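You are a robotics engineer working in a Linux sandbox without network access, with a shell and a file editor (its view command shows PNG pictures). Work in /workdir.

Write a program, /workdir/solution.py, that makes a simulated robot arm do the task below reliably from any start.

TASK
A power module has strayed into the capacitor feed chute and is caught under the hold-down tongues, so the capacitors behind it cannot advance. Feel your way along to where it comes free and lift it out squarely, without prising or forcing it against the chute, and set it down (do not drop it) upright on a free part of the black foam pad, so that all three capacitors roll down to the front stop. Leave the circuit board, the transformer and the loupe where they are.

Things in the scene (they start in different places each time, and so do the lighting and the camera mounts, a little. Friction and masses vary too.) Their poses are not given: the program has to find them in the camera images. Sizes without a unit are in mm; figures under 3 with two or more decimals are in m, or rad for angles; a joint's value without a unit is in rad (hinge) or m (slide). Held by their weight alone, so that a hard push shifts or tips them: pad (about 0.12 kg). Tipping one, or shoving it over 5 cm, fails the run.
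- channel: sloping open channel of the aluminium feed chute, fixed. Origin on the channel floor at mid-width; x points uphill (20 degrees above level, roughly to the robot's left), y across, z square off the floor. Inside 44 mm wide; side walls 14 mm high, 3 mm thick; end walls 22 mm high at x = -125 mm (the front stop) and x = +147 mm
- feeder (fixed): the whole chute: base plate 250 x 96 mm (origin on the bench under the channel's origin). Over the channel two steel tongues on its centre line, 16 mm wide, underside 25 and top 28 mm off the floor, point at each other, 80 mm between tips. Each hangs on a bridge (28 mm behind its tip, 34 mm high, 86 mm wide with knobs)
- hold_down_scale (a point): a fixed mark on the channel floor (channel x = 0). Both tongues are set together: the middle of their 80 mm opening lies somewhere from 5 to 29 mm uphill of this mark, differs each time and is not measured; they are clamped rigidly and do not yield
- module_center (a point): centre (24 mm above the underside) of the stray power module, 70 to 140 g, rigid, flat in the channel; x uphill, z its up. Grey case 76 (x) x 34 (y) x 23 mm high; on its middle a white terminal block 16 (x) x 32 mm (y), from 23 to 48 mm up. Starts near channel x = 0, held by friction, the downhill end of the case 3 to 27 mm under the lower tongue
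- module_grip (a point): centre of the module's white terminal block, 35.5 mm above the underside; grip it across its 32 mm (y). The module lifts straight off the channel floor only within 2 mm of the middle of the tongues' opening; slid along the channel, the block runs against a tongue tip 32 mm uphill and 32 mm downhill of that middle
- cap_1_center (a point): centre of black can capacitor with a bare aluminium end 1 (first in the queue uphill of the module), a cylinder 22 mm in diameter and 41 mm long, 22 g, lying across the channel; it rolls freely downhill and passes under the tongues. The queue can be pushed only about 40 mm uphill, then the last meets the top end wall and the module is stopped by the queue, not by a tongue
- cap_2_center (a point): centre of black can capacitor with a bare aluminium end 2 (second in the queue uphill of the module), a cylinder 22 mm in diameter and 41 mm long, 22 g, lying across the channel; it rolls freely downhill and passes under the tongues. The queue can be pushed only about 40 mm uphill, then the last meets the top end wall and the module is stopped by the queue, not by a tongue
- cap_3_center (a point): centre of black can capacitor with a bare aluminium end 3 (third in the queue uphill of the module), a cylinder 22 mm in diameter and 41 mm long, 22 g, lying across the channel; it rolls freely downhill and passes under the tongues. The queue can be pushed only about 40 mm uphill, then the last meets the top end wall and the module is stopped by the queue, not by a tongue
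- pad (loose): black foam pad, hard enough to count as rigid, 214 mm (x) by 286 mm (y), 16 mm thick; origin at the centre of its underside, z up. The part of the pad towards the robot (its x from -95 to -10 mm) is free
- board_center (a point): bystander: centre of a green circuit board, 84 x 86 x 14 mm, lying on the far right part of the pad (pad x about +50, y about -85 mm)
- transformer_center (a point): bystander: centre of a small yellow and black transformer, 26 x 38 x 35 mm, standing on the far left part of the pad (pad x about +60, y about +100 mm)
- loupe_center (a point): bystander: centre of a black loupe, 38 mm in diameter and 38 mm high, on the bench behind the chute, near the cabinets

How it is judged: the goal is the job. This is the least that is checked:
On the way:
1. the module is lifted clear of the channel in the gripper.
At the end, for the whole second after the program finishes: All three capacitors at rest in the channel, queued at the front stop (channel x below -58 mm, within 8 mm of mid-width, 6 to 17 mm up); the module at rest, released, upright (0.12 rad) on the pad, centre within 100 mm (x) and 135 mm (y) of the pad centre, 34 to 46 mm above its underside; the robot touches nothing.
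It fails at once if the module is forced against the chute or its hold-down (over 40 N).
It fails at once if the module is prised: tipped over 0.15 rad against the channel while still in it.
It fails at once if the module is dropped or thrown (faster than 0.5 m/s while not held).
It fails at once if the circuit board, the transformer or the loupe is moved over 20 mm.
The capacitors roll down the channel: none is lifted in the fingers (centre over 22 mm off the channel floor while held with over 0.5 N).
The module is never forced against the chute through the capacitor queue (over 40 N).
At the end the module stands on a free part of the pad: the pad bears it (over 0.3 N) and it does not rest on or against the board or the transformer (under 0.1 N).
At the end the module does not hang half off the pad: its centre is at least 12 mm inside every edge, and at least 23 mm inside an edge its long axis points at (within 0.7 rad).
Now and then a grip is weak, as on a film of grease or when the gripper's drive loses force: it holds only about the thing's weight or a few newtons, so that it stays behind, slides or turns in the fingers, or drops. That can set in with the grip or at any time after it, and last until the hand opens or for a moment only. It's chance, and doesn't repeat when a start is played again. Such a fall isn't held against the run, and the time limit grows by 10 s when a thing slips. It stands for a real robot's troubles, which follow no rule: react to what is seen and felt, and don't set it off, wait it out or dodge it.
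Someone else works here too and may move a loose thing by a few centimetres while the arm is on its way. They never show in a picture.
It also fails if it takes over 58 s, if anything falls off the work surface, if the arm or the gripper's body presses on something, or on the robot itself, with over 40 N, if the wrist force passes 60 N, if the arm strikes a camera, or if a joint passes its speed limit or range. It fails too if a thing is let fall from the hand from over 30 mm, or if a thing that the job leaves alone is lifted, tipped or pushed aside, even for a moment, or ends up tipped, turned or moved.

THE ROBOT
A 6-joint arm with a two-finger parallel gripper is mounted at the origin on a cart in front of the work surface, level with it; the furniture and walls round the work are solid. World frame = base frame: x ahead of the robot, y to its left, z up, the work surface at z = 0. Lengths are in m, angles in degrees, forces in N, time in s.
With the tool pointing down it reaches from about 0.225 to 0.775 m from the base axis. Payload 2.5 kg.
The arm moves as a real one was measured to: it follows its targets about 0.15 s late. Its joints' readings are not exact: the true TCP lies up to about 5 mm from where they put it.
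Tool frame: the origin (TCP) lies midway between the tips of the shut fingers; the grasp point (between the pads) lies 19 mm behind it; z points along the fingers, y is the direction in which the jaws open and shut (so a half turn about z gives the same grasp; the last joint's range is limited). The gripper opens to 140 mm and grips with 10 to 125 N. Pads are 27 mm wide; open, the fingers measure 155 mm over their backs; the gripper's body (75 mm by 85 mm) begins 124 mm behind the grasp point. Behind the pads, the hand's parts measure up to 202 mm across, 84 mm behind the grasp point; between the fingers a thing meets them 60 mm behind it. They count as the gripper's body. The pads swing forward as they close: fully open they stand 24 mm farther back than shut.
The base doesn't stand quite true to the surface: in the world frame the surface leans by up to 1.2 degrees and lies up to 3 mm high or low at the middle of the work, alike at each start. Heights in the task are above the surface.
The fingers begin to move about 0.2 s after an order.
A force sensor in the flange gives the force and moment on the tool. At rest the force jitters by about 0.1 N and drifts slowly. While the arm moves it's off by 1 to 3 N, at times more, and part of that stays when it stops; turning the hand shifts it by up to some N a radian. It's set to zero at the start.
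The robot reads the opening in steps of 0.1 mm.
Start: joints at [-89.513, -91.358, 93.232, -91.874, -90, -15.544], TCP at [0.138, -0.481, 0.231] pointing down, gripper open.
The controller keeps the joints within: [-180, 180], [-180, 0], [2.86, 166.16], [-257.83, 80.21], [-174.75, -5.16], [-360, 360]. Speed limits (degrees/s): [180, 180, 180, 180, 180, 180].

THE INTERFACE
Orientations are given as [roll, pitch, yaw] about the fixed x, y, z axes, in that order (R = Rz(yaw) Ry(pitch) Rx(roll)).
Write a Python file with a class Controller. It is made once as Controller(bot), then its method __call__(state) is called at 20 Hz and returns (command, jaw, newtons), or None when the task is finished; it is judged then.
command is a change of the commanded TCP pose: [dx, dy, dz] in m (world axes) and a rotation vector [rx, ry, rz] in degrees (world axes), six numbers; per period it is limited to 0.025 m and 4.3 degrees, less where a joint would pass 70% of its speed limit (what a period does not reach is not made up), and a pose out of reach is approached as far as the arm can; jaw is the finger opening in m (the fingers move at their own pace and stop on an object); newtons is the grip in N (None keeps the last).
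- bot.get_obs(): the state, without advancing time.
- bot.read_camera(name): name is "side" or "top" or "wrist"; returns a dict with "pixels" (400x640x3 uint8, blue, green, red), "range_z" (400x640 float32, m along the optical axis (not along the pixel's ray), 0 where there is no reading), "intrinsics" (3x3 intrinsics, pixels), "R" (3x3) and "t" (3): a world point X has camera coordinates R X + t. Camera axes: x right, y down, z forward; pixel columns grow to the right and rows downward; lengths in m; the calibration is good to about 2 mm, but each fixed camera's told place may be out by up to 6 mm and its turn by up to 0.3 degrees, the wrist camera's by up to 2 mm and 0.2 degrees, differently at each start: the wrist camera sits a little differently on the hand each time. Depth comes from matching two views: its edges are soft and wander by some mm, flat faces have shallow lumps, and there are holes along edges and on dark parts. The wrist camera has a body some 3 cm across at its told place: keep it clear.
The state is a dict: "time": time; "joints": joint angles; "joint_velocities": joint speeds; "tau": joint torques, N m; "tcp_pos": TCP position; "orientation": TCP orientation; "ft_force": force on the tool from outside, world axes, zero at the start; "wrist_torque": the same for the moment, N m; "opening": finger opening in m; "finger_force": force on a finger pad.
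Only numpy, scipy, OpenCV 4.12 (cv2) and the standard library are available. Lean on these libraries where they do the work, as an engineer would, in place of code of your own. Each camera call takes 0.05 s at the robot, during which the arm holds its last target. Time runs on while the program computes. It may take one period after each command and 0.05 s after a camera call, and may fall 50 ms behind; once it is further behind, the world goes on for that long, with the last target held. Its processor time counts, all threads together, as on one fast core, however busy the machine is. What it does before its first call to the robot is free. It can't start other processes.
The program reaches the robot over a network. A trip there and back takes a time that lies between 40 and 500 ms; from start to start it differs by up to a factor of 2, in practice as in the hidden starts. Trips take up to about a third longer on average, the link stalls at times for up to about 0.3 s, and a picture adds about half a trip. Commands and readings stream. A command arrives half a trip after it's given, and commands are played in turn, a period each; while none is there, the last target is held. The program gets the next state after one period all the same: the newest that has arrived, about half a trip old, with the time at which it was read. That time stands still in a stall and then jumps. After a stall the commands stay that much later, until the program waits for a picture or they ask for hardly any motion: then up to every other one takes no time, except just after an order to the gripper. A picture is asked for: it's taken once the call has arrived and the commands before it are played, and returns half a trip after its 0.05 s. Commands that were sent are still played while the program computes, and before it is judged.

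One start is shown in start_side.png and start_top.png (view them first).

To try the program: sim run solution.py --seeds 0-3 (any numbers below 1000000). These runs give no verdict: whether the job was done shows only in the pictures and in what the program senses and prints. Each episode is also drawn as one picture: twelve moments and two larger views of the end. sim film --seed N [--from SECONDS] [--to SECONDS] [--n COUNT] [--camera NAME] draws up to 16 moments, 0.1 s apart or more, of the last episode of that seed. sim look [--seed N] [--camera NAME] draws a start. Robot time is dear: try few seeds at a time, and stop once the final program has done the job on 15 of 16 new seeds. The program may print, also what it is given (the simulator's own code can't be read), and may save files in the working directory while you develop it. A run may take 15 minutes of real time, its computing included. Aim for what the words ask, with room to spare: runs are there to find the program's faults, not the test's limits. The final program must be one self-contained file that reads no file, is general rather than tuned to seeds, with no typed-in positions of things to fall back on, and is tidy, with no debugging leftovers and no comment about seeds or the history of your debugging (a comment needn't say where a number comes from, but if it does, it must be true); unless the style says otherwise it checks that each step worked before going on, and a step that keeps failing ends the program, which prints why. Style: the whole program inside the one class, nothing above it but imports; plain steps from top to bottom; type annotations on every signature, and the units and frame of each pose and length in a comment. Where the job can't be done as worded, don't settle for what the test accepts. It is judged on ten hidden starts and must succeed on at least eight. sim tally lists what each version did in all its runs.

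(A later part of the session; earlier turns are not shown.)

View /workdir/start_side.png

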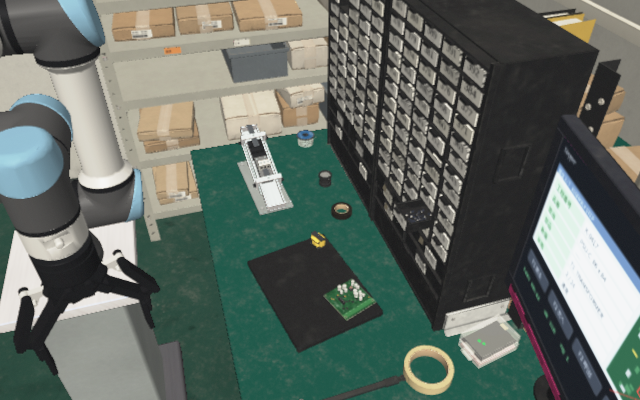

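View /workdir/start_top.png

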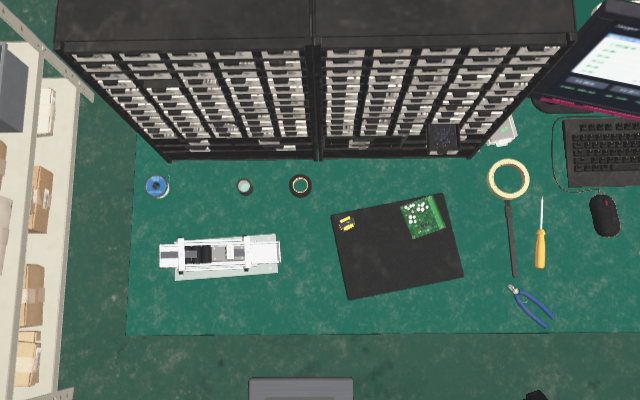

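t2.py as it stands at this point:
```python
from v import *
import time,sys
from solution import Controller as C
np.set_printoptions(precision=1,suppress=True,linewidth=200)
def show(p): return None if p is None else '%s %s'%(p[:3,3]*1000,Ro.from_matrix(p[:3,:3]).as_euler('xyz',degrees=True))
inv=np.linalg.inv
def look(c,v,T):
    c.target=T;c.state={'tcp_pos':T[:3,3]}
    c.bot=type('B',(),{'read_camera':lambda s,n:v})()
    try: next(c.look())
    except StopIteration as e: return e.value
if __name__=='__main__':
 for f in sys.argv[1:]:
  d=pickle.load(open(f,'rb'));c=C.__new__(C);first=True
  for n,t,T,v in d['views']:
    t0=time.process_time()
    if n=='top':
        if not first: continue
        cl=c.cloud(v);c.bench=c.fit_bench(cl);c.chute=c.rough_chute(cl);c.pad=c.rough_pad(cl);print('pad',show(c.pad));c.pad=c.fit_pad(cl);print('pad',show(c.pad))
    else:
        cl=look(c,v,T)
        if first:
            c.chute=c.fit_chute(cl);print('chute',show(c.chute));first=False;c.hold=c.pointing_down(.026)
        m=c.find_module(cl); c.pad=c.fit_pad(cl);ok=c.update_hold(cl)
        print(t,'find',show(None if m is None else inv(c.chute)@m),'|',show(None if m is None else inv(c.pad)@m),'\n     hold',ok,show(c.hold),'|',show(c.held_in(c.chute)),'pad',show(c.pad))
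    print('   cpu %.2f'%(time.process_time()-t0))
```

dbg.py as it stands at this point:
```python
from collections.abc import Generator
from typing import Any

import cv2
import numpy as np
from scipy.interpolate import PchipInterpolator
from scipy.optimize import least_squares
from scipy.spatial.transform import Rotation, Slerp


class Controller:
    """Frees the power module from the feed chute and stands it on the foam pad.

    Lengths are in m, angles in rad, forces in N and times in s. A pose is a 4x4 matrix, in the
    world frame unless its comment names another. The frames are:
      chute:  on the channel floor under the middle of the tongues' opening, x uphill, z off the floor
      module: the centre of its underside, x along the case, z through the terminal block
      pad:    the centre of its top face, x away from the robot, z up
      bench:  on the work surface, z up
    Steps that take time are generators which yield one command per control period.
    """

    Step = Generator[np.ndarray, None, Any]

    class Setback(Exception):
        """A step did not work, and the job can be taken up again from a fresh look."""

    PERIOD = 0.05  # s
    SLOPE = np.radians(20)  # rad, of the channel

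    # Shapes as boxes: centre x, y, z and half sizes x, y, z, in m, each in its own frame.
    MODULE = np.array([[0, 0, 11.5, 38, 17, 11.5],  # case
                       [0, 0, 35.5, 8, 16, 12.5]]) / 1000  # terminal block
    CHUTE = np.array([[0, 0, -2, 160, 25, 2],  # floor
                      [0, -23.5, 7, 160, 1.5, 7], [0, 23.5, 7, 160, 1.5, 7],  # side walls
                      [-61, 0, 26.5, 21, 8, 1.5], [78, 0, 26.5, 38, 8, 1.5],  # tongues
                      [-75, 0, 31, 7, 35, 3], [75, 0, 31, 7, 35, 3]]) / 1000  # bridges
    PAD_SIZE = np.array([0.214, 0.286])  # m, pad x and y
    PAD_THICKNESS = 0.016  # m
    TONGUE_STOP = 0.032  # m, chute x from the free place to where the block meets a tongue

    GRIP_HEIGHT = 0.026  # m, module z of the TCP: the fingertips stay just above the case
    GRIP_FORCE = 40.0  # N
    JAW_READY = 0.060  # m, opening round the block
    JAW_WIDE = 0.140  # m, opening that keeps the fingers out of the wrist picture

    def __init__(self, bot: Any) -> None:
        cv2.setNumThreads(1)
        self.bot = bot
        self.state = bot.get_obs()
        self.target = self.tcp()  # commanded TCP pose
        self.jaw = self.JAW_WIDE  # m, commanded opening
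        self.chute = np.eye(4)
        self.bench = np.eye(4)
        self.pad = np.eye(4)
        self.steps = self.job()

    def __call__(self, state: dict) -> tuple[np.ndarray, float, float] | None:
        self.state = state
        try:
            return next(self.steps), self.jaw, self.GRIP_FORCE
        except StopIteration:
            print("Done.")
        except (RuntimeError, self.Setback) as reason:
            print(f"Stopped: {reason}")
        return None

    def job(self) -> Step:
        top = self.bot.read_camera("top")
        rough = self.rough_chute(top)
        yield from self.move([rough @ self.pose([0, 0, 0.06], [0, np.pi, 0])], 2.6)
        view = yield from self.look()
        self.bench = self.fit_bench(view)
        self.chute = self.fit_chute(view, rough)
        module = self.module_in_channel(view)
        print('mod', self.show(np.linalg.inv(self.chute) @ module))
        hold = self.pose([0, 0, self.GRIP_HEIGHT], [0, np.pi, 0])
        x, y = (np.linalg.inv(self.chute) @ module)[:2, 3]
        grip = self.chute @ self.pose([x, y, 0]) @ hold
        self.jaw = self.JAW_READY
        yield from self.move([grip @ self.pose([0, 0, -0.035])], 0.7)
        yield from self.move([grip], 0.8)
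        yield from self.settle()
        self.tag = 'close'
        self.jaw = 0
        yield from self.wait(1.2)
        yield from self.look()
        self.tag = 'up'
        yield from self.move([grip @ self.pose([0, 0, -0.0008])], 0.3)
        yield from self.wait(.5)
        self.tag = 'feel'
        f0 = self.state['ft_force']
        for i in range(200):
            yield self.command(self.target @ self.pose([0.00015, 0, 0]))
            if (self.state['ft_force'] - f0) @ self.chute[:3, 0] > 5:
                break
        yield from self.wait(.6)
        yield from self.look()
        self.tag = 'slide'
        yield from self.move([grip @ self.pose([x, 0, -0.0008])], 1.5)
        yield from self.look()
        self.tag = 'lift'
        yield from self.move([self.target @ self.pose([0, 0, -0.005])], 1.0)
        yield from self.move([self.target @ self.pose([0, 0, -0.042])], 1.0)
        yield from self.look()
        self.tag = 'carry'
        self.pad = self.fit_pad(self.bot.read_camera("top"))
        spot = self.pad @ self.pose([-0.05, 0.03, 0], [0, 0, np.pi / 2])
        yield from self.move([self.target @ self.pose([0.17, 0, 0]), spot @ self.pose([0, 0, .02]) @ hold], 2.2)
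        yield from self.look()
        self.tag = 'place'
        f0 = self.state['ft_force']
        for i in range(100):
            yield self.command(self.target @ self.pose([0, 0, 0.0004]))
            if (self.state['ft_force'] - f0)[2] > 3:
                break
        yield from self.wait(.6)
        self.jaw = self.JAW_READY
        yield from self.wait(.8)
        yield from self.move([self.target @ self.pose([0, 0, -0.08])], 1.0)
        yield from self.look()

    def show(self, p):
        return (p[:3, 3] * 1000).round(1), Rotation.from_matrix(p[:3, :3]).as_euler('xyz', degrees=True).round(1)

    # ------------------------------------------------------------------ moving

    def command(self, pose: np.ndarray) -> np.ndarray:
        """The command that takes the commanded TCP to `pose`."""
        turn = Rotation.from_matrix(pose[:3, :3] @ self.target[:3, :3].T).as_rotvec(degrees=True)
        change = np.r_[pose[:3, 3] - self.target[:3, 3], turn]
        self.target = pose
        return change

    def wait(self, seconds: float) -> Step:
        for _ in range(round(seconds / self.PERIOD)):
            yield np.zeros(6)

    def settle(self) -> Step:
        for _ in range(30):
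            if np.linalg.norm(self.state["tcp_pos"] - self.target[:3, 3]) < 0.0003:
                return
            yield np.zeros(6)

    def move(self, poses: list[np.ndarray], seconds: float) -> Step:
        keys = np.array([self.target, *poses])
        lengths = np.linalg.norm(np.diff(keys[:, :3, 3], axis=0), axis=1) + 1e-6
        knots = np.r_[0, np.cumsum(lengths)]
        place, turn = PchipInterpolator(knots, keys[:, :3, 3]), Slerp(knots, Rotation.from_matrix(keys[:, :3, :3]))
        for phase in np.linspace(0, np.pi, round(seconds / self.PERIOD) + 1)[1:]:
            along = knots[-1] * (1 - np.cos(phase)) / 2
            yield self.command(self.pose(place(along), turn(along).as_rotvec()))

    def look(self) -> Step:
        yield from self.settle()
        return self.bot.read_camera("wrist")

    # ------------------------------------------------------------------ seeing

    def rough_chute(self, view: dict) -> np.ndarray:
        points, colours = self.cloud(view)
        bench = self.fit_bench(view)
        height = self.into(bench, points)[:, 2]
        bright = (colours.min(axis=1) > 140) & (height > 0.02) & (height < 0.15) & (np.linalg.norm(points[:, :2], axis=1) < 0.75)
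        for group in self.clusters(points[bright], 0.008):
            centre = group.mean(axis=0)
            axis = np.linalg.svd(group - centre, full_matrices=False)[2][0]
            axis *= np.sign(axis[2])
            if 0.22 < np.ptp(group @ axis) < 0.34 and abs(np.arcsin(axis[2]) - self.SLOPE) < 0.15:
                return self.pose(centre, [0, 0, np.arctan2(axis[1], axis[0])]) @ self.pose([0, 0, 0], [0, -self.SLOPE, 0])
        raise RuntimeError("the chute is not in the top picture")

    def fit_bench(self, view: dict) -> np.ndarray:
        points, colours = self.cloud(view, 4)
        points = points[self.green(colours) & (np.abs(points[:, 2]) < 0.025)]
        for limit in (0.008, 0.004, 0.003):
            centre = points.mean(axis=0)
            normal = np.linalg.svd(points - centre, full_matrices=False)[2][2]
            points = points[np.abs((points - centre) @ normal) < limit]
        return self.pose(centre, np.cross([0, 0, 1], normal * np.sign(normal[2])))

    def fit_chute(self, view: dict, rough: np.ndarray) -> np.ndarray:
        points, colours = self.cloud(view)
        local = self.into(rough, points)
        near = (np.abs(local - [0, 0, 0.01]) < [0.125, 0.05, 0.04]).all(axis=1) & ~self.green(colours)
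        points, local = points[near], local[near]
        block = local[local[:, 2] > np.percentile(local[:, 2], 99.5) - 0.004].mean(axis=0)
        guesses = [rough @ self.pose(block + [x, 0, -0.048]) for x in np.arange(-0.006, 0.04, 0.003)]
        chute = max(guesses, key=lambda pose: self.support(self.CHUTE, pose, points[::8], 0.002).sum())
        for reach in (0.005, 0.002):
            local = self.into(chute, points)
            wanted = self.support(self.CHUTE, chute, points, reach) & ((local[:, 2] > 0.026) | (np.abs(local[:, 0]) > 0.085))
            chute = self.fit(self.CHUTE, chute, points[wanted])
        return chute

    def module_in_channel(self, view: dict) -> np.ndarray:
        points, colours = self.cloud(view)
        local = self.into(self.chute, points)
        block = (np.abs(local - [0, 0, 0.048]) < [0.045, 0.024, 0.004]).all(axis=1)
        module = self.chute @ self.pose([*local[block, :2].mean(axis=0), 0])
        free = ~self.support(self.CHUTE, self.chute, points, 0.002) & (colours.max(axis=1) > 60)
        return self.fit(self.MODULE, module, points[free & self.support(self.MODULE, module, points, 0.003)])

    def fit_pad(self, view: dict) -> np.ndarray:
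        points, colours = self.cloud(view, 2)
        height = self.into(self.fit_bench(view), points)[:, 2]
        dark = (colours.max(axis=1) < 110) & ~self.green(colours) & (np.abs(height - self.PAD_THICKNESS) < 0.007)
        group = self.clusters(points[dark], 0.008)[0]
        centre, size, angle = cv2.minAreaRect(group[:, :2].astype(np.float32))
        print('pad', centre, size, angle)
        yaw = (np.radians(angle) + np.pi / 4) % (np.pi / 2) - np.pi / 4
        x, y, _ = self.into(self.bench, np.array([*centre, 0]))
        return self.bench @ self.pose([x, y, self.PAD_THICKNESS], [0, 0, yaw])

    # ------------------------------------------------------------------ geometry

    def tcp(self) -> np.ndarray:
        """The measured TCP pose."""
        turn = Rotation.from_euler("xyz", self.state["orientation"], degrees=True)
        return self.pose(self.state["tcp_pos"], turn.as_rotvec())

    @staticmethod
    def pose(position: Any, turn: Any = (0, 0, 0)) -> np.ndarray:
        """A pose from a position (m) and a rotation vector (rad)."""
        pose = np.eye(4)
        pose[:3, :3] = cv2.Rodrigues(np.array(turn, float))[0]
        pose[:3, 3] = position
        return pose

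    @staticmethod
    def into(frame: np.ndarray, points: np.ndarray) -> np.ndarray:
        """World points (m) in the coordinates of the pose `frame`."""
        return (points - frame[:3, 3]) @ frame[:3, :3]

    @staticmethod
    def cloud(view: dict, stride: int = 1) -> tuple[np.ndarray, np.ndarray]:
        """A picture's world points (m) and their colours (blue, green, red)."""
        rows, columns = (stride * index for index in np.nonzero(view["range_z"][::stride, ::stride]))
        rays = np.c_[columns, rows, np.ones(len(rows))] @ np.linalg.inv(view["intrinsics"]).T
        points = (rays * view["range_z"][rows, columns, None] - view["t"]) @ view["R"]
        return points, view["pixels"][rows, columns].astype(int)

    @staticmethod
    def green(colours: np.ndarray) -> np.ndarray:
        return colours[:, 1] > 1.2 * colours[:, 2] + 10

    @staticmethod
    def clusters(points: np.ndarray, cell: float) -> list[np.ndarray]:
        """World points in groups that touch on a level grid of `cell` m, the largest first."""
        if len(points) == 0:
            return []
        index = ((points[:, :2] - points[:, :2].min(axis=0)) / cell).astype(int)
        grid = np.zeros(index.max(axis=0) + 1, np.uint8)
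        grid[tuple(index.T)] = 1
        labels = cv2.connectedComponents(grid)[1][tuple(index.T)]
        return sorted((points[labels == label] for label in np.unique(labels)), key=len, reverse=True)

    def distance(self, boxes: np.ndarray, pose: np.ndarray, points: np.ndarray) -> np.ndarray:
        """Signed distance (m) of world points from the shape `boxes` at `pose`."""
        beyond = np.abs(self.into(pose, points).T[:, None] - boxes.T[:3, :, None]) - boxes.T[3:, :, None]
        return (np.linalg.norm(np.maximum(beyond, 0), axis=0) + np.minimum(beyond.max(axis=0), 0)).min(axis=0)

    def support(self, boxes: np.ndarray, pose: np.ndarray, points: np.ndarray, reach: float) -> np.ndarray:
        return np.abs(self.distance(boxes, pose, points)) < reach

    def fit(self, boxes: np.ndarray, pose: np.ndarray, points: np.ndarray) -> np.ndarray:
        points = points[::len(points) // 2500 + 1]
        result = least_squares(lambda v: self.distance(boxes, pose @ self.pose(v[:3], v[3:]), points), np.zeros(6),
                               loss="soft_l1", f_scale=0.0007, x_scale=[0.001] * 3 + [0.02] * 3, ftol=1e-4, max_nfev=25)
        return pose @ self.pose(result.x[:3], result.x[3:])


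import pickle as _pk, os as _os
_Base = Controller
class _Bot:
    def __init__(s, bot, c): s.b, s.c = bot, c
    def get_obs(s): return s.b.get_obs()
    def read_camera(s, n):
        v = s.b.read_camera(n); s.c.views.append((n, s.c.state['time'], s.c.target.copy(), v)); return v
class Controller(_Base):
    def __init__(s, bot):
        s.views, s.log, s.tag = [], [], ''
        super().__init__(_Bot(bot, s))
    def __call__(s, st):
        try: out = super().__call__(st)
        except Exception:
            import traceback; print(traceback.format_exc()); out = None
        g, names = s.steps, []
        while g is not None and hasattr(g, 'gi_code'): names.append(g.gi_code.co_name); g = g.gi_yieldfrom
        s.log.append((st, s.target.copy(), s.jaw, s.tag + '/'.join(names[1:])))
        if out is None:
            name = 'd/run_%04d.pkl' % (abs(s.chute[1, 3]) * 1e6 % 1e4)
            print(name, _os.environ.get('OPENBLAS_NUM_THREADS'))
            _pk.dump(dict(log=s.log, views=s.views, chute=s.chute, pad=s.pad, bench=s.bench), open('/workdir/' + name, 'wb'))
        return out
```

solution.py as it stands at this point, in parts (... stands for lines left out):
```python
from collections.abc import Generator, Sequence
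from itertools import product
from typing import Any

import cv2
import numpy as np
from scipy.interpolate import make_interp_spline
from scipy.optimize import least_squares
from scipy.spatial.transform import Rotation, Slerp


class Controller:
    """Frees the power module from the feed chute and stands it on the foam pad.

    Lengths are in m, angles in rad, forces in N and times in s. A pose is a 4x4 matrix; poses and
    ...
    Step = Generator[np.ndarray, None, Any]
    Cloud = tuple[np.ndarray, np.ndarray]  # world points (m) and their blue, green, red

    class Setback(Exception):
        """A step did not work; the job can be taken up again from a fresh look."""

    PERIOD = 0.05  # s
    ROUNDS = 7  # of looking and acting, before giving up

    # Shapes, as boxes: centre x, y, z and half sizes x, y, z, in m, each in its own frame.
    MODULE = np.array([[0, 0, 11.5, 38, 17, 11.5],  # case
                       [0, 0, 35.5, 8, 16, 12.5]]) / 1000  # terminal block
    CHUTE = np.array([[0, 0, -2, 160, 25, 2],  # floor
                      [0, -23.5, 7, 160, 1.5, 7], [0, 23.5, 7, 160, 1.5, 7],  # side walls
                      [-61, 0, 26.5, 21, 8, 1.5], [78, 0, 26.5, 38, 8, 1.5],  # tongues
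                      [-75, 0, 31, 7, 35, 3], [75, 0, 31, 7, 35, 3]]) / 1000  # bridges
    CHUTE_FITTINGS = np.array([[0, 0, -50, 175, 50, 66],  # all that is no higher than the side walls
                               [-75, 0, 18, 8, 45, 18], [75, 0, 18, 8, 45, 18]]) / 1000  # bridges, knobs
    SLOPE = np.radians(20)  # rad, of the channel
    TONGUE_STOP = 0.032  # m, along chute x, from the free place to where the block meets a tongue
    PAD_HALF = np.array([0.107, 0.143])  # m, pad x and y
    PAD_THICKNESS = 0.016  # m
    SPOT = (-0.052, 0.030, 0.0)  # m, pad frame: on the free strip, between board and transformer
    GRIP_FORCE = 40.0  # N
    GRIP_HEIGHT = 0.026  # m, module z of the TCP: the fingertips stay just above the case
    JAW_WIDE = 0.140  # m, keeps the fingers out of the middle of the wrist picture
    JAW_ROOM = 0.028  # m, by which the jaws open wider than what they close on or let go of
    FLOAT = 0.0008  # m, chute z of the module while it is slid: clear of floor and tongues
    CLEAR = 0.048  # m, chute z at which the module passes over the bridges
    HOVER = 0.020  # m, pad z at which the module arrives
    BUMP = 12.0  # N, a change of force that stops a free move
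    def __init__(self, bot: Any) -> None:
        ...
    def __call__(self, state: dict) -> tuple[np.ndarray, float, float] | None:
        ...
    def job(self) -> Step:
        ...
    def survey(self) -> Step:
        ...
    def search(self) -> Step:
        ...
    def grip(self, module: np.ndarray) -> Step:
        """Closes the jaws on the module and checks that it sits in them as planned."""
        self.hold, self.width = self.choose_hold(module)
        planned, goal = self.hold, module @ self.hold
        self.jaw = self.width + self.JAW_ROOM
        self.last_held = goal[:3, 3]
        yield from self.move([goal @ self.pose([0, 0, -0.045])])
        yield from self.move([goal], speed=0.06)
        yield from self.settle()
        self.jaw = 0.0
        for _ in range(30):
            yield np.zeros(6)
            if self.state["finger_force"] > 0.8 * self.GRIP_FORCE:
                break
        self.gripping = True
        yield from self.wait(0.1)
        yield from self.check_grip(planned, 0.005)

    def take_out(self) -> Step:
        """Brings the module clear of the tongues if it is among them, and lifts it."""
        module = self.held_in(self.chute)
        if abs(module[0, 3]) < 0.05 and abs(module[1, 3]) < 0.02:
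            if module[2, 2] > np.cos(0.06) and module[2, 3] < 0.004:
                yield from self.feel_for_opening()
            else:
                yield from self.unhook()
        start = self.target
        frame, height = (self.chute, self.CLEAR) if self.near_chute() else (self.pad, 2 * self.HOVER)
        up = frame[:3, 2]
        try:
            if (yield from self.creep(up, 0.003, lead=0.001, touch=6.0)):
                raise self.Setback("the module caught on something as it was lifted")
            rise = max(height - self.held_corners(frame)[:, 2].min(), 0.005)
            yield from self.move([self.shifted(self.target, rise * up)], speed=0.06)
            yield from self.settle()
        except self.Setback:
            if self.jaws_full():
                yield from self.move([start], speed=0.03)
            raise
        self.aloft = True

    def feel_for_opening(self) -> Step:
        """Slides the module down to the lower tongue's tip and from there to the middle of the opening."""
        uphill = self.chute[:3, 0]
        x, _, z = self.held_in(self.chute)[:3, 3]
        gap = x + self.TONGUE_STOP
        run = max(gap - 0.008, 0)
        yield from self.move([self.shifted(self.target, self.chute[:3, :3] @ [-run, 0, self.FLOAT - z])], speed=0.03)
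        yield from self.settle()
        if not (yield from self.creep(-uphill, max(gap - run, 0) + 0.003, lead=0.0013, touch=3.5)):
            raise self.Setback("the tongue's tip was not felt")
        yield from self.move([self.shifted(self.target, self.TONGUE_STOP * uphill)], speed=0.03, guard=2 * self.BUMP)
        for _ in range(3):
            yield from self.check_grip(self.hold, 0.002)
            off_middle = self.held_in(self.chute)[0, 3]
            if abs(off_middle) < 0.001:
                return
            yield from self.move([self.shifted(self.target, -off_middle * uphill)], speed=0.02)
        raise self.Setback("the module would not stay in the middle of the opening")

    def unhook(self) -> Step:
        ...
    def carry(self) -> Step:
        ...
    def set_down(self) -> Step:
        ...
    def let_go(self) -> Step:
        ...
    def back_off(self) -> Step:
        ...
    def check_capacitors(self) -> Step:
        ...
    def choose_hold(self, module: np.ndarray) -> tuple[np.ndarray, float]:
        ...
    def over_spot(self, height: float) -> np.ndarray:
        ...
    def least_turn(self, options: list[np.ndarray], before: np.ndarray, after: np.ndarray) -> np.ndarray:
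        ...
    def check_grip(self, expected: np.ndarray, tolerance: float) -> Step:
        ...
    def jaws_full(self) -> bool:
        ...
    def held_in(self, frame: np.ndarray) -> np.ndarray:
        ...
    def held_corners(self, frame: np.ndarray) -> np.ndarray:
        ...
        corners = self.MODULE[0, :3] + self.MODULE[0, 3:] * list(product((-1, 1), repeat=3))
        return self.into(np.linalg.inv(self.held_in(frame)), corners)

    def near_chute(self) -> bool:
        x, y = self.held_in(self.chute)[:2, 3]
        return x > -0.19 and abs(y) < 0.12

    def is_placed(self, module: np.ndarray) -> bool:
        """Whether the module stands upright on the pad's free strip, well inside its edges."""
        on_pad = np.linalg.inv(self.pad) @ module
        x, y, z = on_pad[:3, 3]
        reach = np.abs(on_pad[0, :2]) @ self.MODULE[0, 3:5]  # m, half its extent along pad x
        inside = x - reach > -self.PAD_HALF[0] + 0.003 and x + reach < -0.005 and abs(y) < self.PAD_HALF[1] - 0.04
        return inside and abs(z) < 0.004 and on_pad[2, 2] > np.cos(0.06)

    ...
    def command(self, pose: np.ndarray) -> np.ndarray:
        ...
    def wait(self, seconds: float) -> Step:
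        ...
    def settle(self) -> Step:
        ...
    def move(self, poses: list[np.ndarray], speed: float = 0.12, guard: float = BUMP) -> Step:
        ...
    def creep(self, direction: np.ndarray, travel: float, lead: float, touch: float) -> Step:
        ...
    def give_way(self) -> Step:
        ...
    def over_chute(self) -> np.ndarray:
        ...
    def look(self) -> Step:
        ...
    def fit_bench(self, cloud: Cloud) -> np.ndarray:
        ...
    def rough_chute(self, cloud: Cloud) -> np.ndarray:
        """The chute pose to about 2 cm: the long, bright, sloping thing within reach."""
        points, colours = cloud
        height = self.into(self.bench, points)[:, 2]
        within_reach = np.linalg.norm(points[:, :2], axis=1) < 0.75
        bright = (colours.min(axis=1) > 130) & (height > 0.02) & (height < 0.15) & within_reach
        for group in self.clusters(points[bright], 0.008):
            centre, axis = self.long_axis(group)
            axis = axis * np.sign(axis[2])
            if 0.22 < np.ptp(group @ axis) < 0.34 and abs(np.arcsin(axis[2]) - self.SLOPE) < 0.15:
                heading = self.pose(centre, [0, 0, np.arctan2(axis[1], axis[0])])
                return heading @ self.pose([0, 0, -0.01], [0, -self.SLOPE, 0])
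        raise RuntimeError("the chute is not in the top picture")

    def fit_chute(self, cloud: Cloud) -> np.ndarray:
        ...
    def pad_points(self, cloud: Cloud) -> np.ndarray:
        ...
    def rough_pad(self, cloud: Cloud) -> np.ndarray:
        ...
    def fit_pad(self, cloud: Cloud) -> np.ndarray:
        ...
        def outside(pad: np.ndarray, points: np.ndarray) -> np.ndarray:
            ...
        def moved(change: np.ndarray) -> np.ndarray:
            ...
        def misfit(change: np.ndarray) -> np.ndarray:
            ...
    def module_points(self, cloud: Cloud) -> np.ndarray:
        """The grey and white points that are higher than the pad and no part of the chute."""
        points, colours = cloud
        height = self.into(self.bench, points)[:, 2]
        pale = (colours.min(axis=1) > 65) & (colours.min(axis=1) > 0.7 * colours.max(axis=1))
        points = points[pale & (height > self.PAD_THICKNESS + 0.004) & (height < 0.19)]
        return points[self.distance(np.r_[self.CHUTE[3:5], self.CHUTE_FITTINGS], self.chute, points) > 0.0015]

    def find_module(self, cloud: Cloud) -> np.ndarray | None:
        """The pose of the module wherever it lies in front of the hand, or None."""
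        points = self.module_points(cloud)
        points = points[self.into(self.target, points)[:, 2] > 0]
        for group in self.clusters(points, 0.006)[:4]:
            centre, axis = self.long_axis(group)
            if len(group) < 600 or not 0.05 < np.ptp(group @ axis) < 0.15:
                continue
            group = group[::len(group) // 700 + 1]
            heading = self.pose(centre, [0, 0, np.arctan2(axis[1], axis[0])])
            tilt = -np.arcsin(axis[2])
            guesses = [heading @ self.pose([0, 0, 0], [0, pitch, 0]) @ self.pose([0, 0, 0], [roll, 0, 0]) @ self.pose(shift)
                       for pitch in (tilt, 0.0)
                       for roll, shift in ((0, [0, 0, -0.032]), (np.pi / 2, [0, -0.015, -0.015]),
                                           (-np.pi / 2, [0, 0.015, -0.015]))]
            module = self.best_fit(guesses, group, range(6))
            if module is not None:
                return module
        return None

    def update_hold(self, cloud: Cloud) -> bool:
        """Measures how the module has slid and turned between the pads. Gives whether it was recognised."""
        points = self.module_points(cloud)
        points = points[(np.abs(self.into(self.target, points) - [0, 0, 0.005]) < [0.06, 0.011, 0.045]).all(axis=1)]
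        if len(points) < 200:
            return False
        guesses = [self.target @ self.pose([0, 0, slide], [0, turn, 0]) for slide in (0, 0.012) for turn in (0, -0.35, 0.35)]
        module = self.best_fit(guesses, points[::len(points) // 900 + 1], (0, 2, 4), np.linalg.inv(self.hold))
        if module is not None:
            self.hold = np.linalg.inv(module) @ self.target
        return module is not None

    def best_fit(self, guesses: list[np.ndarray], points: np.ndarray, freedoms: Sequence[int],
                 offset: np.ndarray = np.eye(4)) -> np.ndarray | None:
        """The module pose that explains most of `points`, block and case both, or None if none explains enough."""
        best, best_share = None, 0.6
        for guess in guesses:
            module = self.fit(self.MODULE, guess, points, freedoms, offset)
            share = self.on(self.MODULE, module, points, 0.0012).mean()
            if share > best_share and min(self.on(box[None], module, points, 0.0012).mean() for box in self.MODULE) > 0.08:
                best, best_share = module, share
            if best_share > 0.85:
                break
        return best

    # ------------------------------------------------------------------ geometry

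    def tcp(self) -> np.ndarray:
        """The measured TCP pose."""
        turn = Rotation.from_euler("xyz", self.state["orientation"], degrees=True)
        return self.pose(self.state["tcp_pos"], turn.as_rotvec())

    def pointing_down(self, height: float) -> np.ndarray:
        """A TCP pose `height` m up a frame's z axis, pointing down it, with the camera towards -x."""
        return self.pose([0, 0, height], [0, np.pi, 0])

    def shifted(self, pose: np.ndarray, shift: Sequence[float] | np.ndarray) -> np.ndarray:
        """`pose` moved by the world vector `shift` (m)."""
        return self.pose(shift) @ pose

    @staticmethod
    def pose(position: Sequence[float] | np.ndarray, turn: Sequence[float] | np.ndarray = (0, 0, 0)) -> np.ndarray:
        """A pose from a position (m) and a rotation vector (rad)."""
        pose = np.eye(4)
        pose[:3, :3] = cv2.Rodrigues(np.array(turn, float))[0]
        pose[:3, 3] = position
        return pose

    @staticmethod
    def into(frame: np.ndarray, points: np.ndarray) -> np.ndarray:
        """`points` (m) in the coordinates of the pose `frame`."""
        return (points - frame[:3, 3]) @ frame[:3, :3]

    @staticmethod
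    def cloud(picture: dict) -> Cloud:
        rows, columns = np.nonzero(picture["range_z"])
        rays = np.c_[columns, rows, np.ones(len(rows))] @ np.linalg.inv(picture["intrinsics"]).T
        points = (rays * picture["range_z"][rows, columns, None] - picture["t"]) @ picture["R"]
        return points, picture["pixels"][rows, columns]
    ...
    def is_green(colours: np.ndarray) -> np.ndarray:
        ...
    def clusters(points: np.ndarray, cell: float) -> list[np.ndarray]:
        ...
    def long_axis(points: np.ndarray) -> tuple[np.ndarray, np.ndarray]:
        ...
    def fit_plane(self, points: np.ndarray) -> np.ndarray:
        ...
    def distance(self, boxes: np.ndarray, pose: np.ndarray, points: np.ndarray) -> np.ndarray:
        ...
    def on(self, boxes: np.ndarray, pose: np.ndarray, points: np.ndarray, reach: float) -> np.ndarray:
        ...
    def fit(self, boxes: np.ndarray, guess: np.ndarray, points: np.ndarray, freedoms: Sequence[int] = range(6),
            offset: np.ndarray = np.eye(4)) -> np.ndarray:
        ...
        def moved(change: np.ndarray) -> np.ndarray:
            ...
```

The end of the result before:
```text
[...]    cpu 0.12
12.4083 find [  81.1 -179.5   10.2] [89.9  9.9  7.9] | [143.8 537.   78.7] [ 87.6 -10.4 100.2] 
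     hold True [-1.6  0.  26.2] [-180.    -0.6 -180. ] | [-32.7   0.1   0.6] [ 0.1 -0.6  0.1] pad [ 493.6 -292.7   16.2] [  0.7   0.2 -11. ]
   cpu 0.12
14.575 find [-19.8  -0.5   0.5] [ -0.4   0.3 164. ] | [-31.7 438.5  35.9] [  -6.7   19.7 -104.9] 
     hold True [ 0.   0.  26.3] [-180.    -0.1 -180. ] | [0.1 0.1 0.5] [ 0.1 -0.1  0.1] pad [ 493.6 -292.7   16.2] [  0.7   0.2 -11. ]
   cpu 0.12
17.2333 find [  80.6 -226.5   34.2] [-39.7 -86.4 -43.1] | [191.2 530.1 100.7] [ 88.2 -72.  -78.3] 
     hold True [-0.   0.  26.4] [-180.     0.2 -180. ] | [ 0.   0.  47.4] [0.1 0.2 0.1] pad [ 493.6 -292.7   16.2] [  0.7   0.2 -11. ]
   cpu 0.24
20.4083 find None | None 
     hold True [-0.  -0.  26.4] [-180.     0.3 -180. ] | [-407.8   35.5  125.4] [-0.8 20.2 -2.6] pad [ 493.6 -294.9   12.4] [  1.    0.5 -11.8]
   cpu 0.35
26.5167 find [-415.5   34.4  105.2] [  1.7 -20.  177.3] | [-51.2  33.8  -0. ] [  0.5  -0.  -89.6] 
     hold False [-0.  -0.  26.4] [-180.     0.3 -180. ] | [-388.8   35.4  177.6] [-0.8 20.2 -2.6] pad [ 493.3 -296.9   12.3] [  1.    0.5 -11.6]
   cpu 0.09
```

```bash
cd /workdir; python3 - <<'E'
s=open('solution.py').read()
a=s.index('    def find_module('); b=s.index('    # ------------------------------------------------------------------ geometry')
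s=s[:a]+'''    def find_module(self, cloud: Cloud) -> np.ndarray | None:
        """The pose of the module, upright or on its side, wherever it lies in front of the hand; or None."""
        points = self.module_points(cloud)
        points = points[(self.into(self.target, points)[:, 2] > 0) & (np.linalg.norm(points[:, :2], axis=1) < self.REACH)]
        best, best_cover = None, 0.55
        for group in self.clusters(points, 0.006)[:4]:
            centre, axis = self.long_axis(group)
            if len(group) < 600 or not 0.05 < np.ptp(group @ axis) < 0.2:
                continue
            heading = self.pose(centre, [0, 0, np.arctan2(axis[1], axis[0])])
            # For each way of lying: the roll (rad), and the centre of the highest face (m, module frame).
            lies = ((0, [0, 0, 0.048]), (np.pi / 2, [0, 0.017, 0.016]), (-np.pi / 2, [0, -0.017, 0.016]))
            for pitch, (roll, face) in product((-np.arcsin(axis[2]), 0), lies):
                frame = heading @ self.pose([0, 0, 0], [0, pitch, 0])
                local = self.into(frame, group)
                highest = local[local[:, 2] > np.percentile(local[:, 2], 98) - 0.008].mean(axis=0)
                guess = frame @ self.pose(highest, [roll, 0, 0]) @ self.pose(np.negative(face))
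                near = group[self.on(self.MODULE, guess, group, 0.012)]
                module = self.fit(self.MODULE, guess, near[::len(near) // 700 + 1])
                cover = self.cover(module, group)
                if cover > 0.8:
                    return module
                if cover > best_cover:
                    best, best_cover = module, cover
        return best

    def cover(self, module: np.ndarray, points: np.ndarray) -> float:
        """The share of the camera-facing side of the case, or of the block if that is less, on which `points` lie."""
        facing = -self.target[:3, 2] @ module[:3, :3]  # module frame
        axis = np.abs(facing).argmax()
        grid = np.insert(list(product(np.linspace(-0.85, 0.85, 10), repeat=2)), axis, np.sign(facing[axis]), axis=1)
        seen, shares = cKDTree(self.into(module, points)), []
        for box, other in (self.MODULE, self.MODULE[::-1]):
            face = box[:3] + grid * box[3:]
            face = face[self.distance(other[None], np.eye(4), face) > 0.001]
            shares.append(np.mean(seen.query(face)[0] < 0.002) if len(face) else 0.0)
        return min(shares)

    def update_hold(self, cloud: Cloud) -> bool:
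        """Measures how the module has slid and turned between the pads. Gives whether it was recognised."""
        points = self.module_points(cloud)
        points = points[(np.abs(self.into(self.target, points) - [0, 0, 0.005]) < [0.06, 0.011, 0.045]).all(axis=1)]
        if len(points) < 200:
            return False
        points = points[::len(points) // 900 + 1]
        best, best_share = None, 0.6
        for slide, turn in product((0, 0.012), (0, -0.35, 0.35)):
            guess = self.target @ self.pose([0, 0, slide], [0, turn, 0])
            module = self.fit(self.MODULE, guess, points, (0, 2, 4), np.linalg.inv(self.hold))
            case, block = (self.on(box[None], module, points, 0.0012) for box in self.MODULE)
            if min(case.mean(), block.mean()) > 0.08 and np.mean(case | block) > best_share:
                best, best_share = module, np.mean(case | block)
            if best_share > 0.8:
                break
        if best is not None:
            self.hold = np.linalg.inv(best) @ self.target
        return best is not None

'''+s[b:]
s=s.replace("from scipy.spatial.transform","from scipy.spatial import cKDTree\nfrom scipy.spatial.transform")
s=s.replace("axis=1) < 0.75\n","axis=1) < self.REACH\n").replace("    ROUNDS = 7","    REACH = 0.75  # m from the base axis, within which things are looked for\n    ROUNDS = 7")
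s=s.replace("colours.min(axis=1) > 65","colours.min(axis=1) > 70")
open('solution.py','w').write(s)
E
export OPENBLAS_NUM_THREADS=1; python3 t2.py d/run_0414.pkl d/run_2044.pkl | grep -v hold
cat > t3.py <<'E'
from t2 import *
for f in sorted(glob.glob('d/hov*')):
  d=pickle.load(open(f,'rb'));c=C.__new__(C)
  cl=c.cloud(d['top']);c.bench=c.fit_bench(cl);c.chute=c.rough_chute(cl);c.pad=c.rough_pad(cl)
  c.state=d['o1'];T=c.tcp();cl=look(c,d['w1'],T);c.chute=c.fit_chute(cl);m=c.find_module(cl);print(show(inv(c.chute)@m),c.cover(m,c.module_points(cl)))
E
python3 t3.py
```

```text
pad [ 526.3 -288.9   10. ] [ 0.   0.  -7.7]
pad [ 528.7 -293.6    9.5] [ 0.8  0.3 -7.7]
   cpu 0.08
chute [564.4 150.3  70.1] [  0.8 -21.   74.3]
3.2333 find [-32.2   0.1   0. ] [  0.4  -0.3 179.3] | [-28.6 415.7  42.8] [ -0.2  20.  -98.5] 
   cpu 0.52
8.6167 find None | None 
   cpu 0.10
12.3 find None | None 
   cpu 0.10
14.4667 find None | None 
   cpu 0.20
17.125 find None | None 
   cpu 0.37
20.2583 find None | None 
   cpu 0.41
26.275 find [-404.2  -28.9   94.3] [ 2.1 19.9  7.8] | [-55.5  38.5  -0.1] [-0.2  0.  90.4] 
   cpu 0.09
pad [ 492.4 -291.8   16.7] [  0.    0.  -10.6]
pad [ 493.6 -292.7   16.2] [  0.7   0.2 -11. ]
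   cpu 0.05
chute [548.5 161.9  63.9] [  0.7 -21.   81.1]
3.3167 find [-32.2  -0.4  -0.1] [  0.3   0.3 177.7] | [-31.3 427.1  31.1] [ -1.   20.6 -90.3] 
   cpu 0.50
8.5917 find None | None 
   cpu 0.10
12.4083 find None | None 
   cpu 0.10
14.575 find None | None 
   cpu 0.21
17.2333 find None | None 
   cpu 0.21
20.4083 find None | None 
   cpu 0.42
26.5167 find [-415.4   34.5  105.2] [-1.  20.  -2.8] | [-51.2  33.8  -0. ] [ 0.2 -0.  90.2] 
   cpu 0.09
[-32.3   0.5  -0.1] [   0.1   -0.2 -179.9] 0.675
[-32.7  -0.1   0. ] [ -0.5  -0.2 179.9] 0.675
[-32.6  -0.    0. ] [0.1 0.2 0.3] 0.675
```

```bash
cd /workdir; python3 - <<'E'
s=open('solution.py').read()
s=s.replace('''        self.hold, self.width = self.choose_hold(module)
''','''        on_chute = np.linalg.inv(self.chute) @ module
        if self.is_seated(on_chute):
            module = self.chute @ self.pose([*on_chute[:2, 3], 0])  # square with the channel
        self.hold, self.width = self.choose_hold(module)
''')
s=s.replace('''        if abs(module[0, 3]) < 0.05 and abs(module[1, 3]) < 0.02:
            if module[2, 2] > np.cos(0.06) and module[2, 3] < 0.004:
                yield from self.feel_for_opening()
            else:
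                yield from self.unhook()
''','''        if self.is_seated(module):
            yield from self.feel_for_opening()
        elif abs(module[0, 3]) < 0.05 and abs(module[1, 3]) < 0.02:
            yield from self.unhook()
''')
s=s.replace('''    def is_placed(''','''    @staticmethod
    def is_seated(module: np.ndarray) -> bool:
        """Whether the module, its pose given in the chute frame, lies flat on the floor between the tongues."""
        return (np.abs(module[:3, 3]) < [0.05, 0.01, 0.004]).all() and module[2, 2] > np.cos(0.08)

    def is_placed(''')
s=s.replace("x, _, z = self.held_in(self.chute)[:3, 3]","x, y, z = self.held_in(self.chute)[:3, 3]").replace("[-run, 0, self.FLOAT - z]","[-run, -y, self.FLOAT - z]")
open('solution.py','w').write(s)
w=open('wrap.txt').read()
w=w.replace("    def __call__(s, st):",'''    def sh(s, p): return '%s %s' % ((p[:3,3]*1000).round(1), Rotation.from_matrix(p[:3,:3]).as_euler('xyz',degrees=True).round(1))
    def update_hold(s, c):
        ok = super().update_hold(c); f = 'chute' if s.near_chute() else 'pad'
        print('%.1f hold' % s.state['time'], ok, s.sh(s.hold), f, s.sh(s.held_in(getattr(s, f))), round(s.state['finger_force'])); return ok
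    def find_module(s, c):
        m = super().find_module(c)
        print('%.1f find' % s.state['time'], None if m is None else (s.sh(np.linalg.inv(s.chute) @ m), s.sh(np.linalg.inv(s.pad) @ m))); return m
    def __call__(s, st):''').replace(", _os.environ.get('OPENBLAS_NUM_THREADS')","")
open('wrap.txt','w').write(w)
E
cat solution.py wrap.txt > dbg.py; sim run dbg.py --seeds 6-9
```

```text
seed 6: ran (23.02 s, 0.38 s of it while the program computed)
  peaks (forces smoothed over 0.04 s; joint_speed as a share of its limit): {'wrist_N': 7.61, 'joint_speed': 0.34}
  printed:
    3.2 find ('[-32.2   0.3   0. ] [-0.5  0.2  0.3]', '[-53.6 376.   38.7] [ -0.4 -20.3  88.3]')
    6.1 hold True [ 0.1  0.  26. ] [-180.     0.2 -180. ] chute [-32.4   0.3  -0. ] [0.  0.2 0. ] 41
    8.7 hold True [ 0.4  0.  26.4] [-180.   -0. -180.] chute [-0.6  0.   0.5] [-0. -0. -0.] 40
    11.5 hold True [ 0.3  0.  26.6] [-180.     0.3 -180. ] chute [-0.7  0.  47.8] [-0.   0.3 -0. ] 41
    14.4 hold True [ 0.1  0.  26.5] [-180.     0.3 -180. ] pad [-52.6  26.9  21.7] [ 0.2  0.4 91.6] 41
    18.9 find ('[-366.9  -13.1   82. ] [   0.2  -20.2 -179.2]', '[-51.7  32.6  -0.1] [  0.1  -0.1 -89.4]')
    Done: the module stands on the pad and the capacitors are at the front stop.
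    d/run_9782.pkl
seed 7: ran (21.64 s, 0.38 s of it while the program computed)
  peaks (forces smoothed over 0.04 s; joint_speed as a share of its limit): {'wrist_N': 10.52, 'joint_speed': 0.36}
  printed:
    3.2 find ('[-32.3   0.1   0. ] [ 0.4 -0.   0.3]', '[ 80.3 412.5  38.2] [  0.7 -20.3  72. ]')
    5.8 hold True [ 0.  -0.  25.9] [180.    0.3 180. ] chute [-32.4   0.1   0.1] [ 0.   0.3 -0. ] 41
    8.2 hold True [ 0.1  0.  26.3] [-180.   -0. -180.] chute [-0.5 -0.   0.4] [ 0. -0. -0.] 40
    10.5 hold True [ 1.5  0.  29.8] [-180.     3.6 -180. ] chute [-3.7 -0.  44.7] [ 0.   3.6 -0. ] 46
    13.8 hold True [ 1.3  0.  29.7] [180.    3.5 180. ] pad [-51.3  32.8  21.2] [-0.2  0.2 90.9] 46
    17.7 find ('[-428.     5.8  103.7] [  -6.2  -19.1 -161.6]', '[-51.9  28.3  -0. ] [ -0.2   0.1 -89.4]')
    Done: the module stands on the pad and the capacitors are at the front stop.
    d/run_8084.pkl
seed 8: ran (22.51 s, 0.29 s of it while the program computed)
  peaks (forces smoothed over 0.04 s; joint_speed as a share of its limit): {'wrist_N': 6.48, 'joint_speed': 0.32}
  printed:
    3.4 find ('[-32.3  -0.1   0. ] [ 1.000e-01 -2.000e-01  1.799e+02]', '[-53.  449.4  31.4] [ -0.5  20.  -78.9]')
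    6.1 hold True [-0.   0.  25.9] [-180.     0.2 -180. ] chute [-32.4  -0.1   0.1] [0.  0.2 0. ] 41
    8.5 hold True [-0.1  0.  26.3] [-180.    0. -180.] chute [-0.3  0.   0.4] [0. 0. 0.] 40
    11.0 hold True [ 0.   0.  26.4] [-180.     0.2 -180. ] chute [-0.4  0.  48. ] [0.  0.2 0. ] 41
    14.3 hold True [-0.2  0.  26.5] [-180.     0.3 -180. ] pad [-50.4  29.7  22.1] [-0.1  0.2 90.6] 41
    18.4 find ('[-429.3   82.8  109.4] [  4.6 -19.6 167.1]', '[-52.7  28.4  -0.1] [ -0.2  -0.1 -89.6]')
    Done: the module stands on the pad and the capacitors are at the front stop.
    d/run_2170.pkl
seed 9: ran (21.02 s, 0.35 s of it while the program computed)
  peaks (forces smoothed over 0.04 s; joint_speed as a share of its limit): {'wrist_N': 6.45, 'joint_speed': 0.3}
  printed:
    3.0 find ('[-31.9   0.1   0. ] [0.3 0.  0.2]', '[ 59.  327.5  31.3] [  0.3 -20.2  89.5]')
    5.8 hold True [ 0.5  0.  26.1] [180.   0. 180.] chute [-32.3   0.1  -0.1] [-0.  0. -0.] 41
    8.2 hold True [ 0.7  0.  27.1] [1.8e+02 1.0e-01 1.8e+02] chute [-0.5 -0.  -0.2] [-0.   0.1 -0. ] 39
    10.7 hold True [ 0.6 -0.  27.4] [180.    0.4 180. ] chute [-0.6  0.  47.8] [-0.   0.4 -0. ] 40
    13.4 hold True [ 0.5 -0.  27.3] [180.    0.2 180. ] pad [-44.3  29.8  23.5] [ 0.2 -0.  91.7] 40
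    17.4 find ('[-323.5  116.2   70.7] [-0.9 19.9 -1.4]', '[-49.3  35.2  -0.1] [-0.2 -0.2 88.2]')
    Done: the module stands on the pad and the capacitors are at the front stop.
    d/run_8877.pkl
seed 6 drawn, picture: /workdir/pics/film_13_6.png
seed 7 drawn, picture: /workdir/pics/film_13_7.png
seed 8 drawn, picture: /workdir/pics/film_13_8.png
seed 9 drawn, picture: /workdir/pics/film_13_9.png
4 run
```

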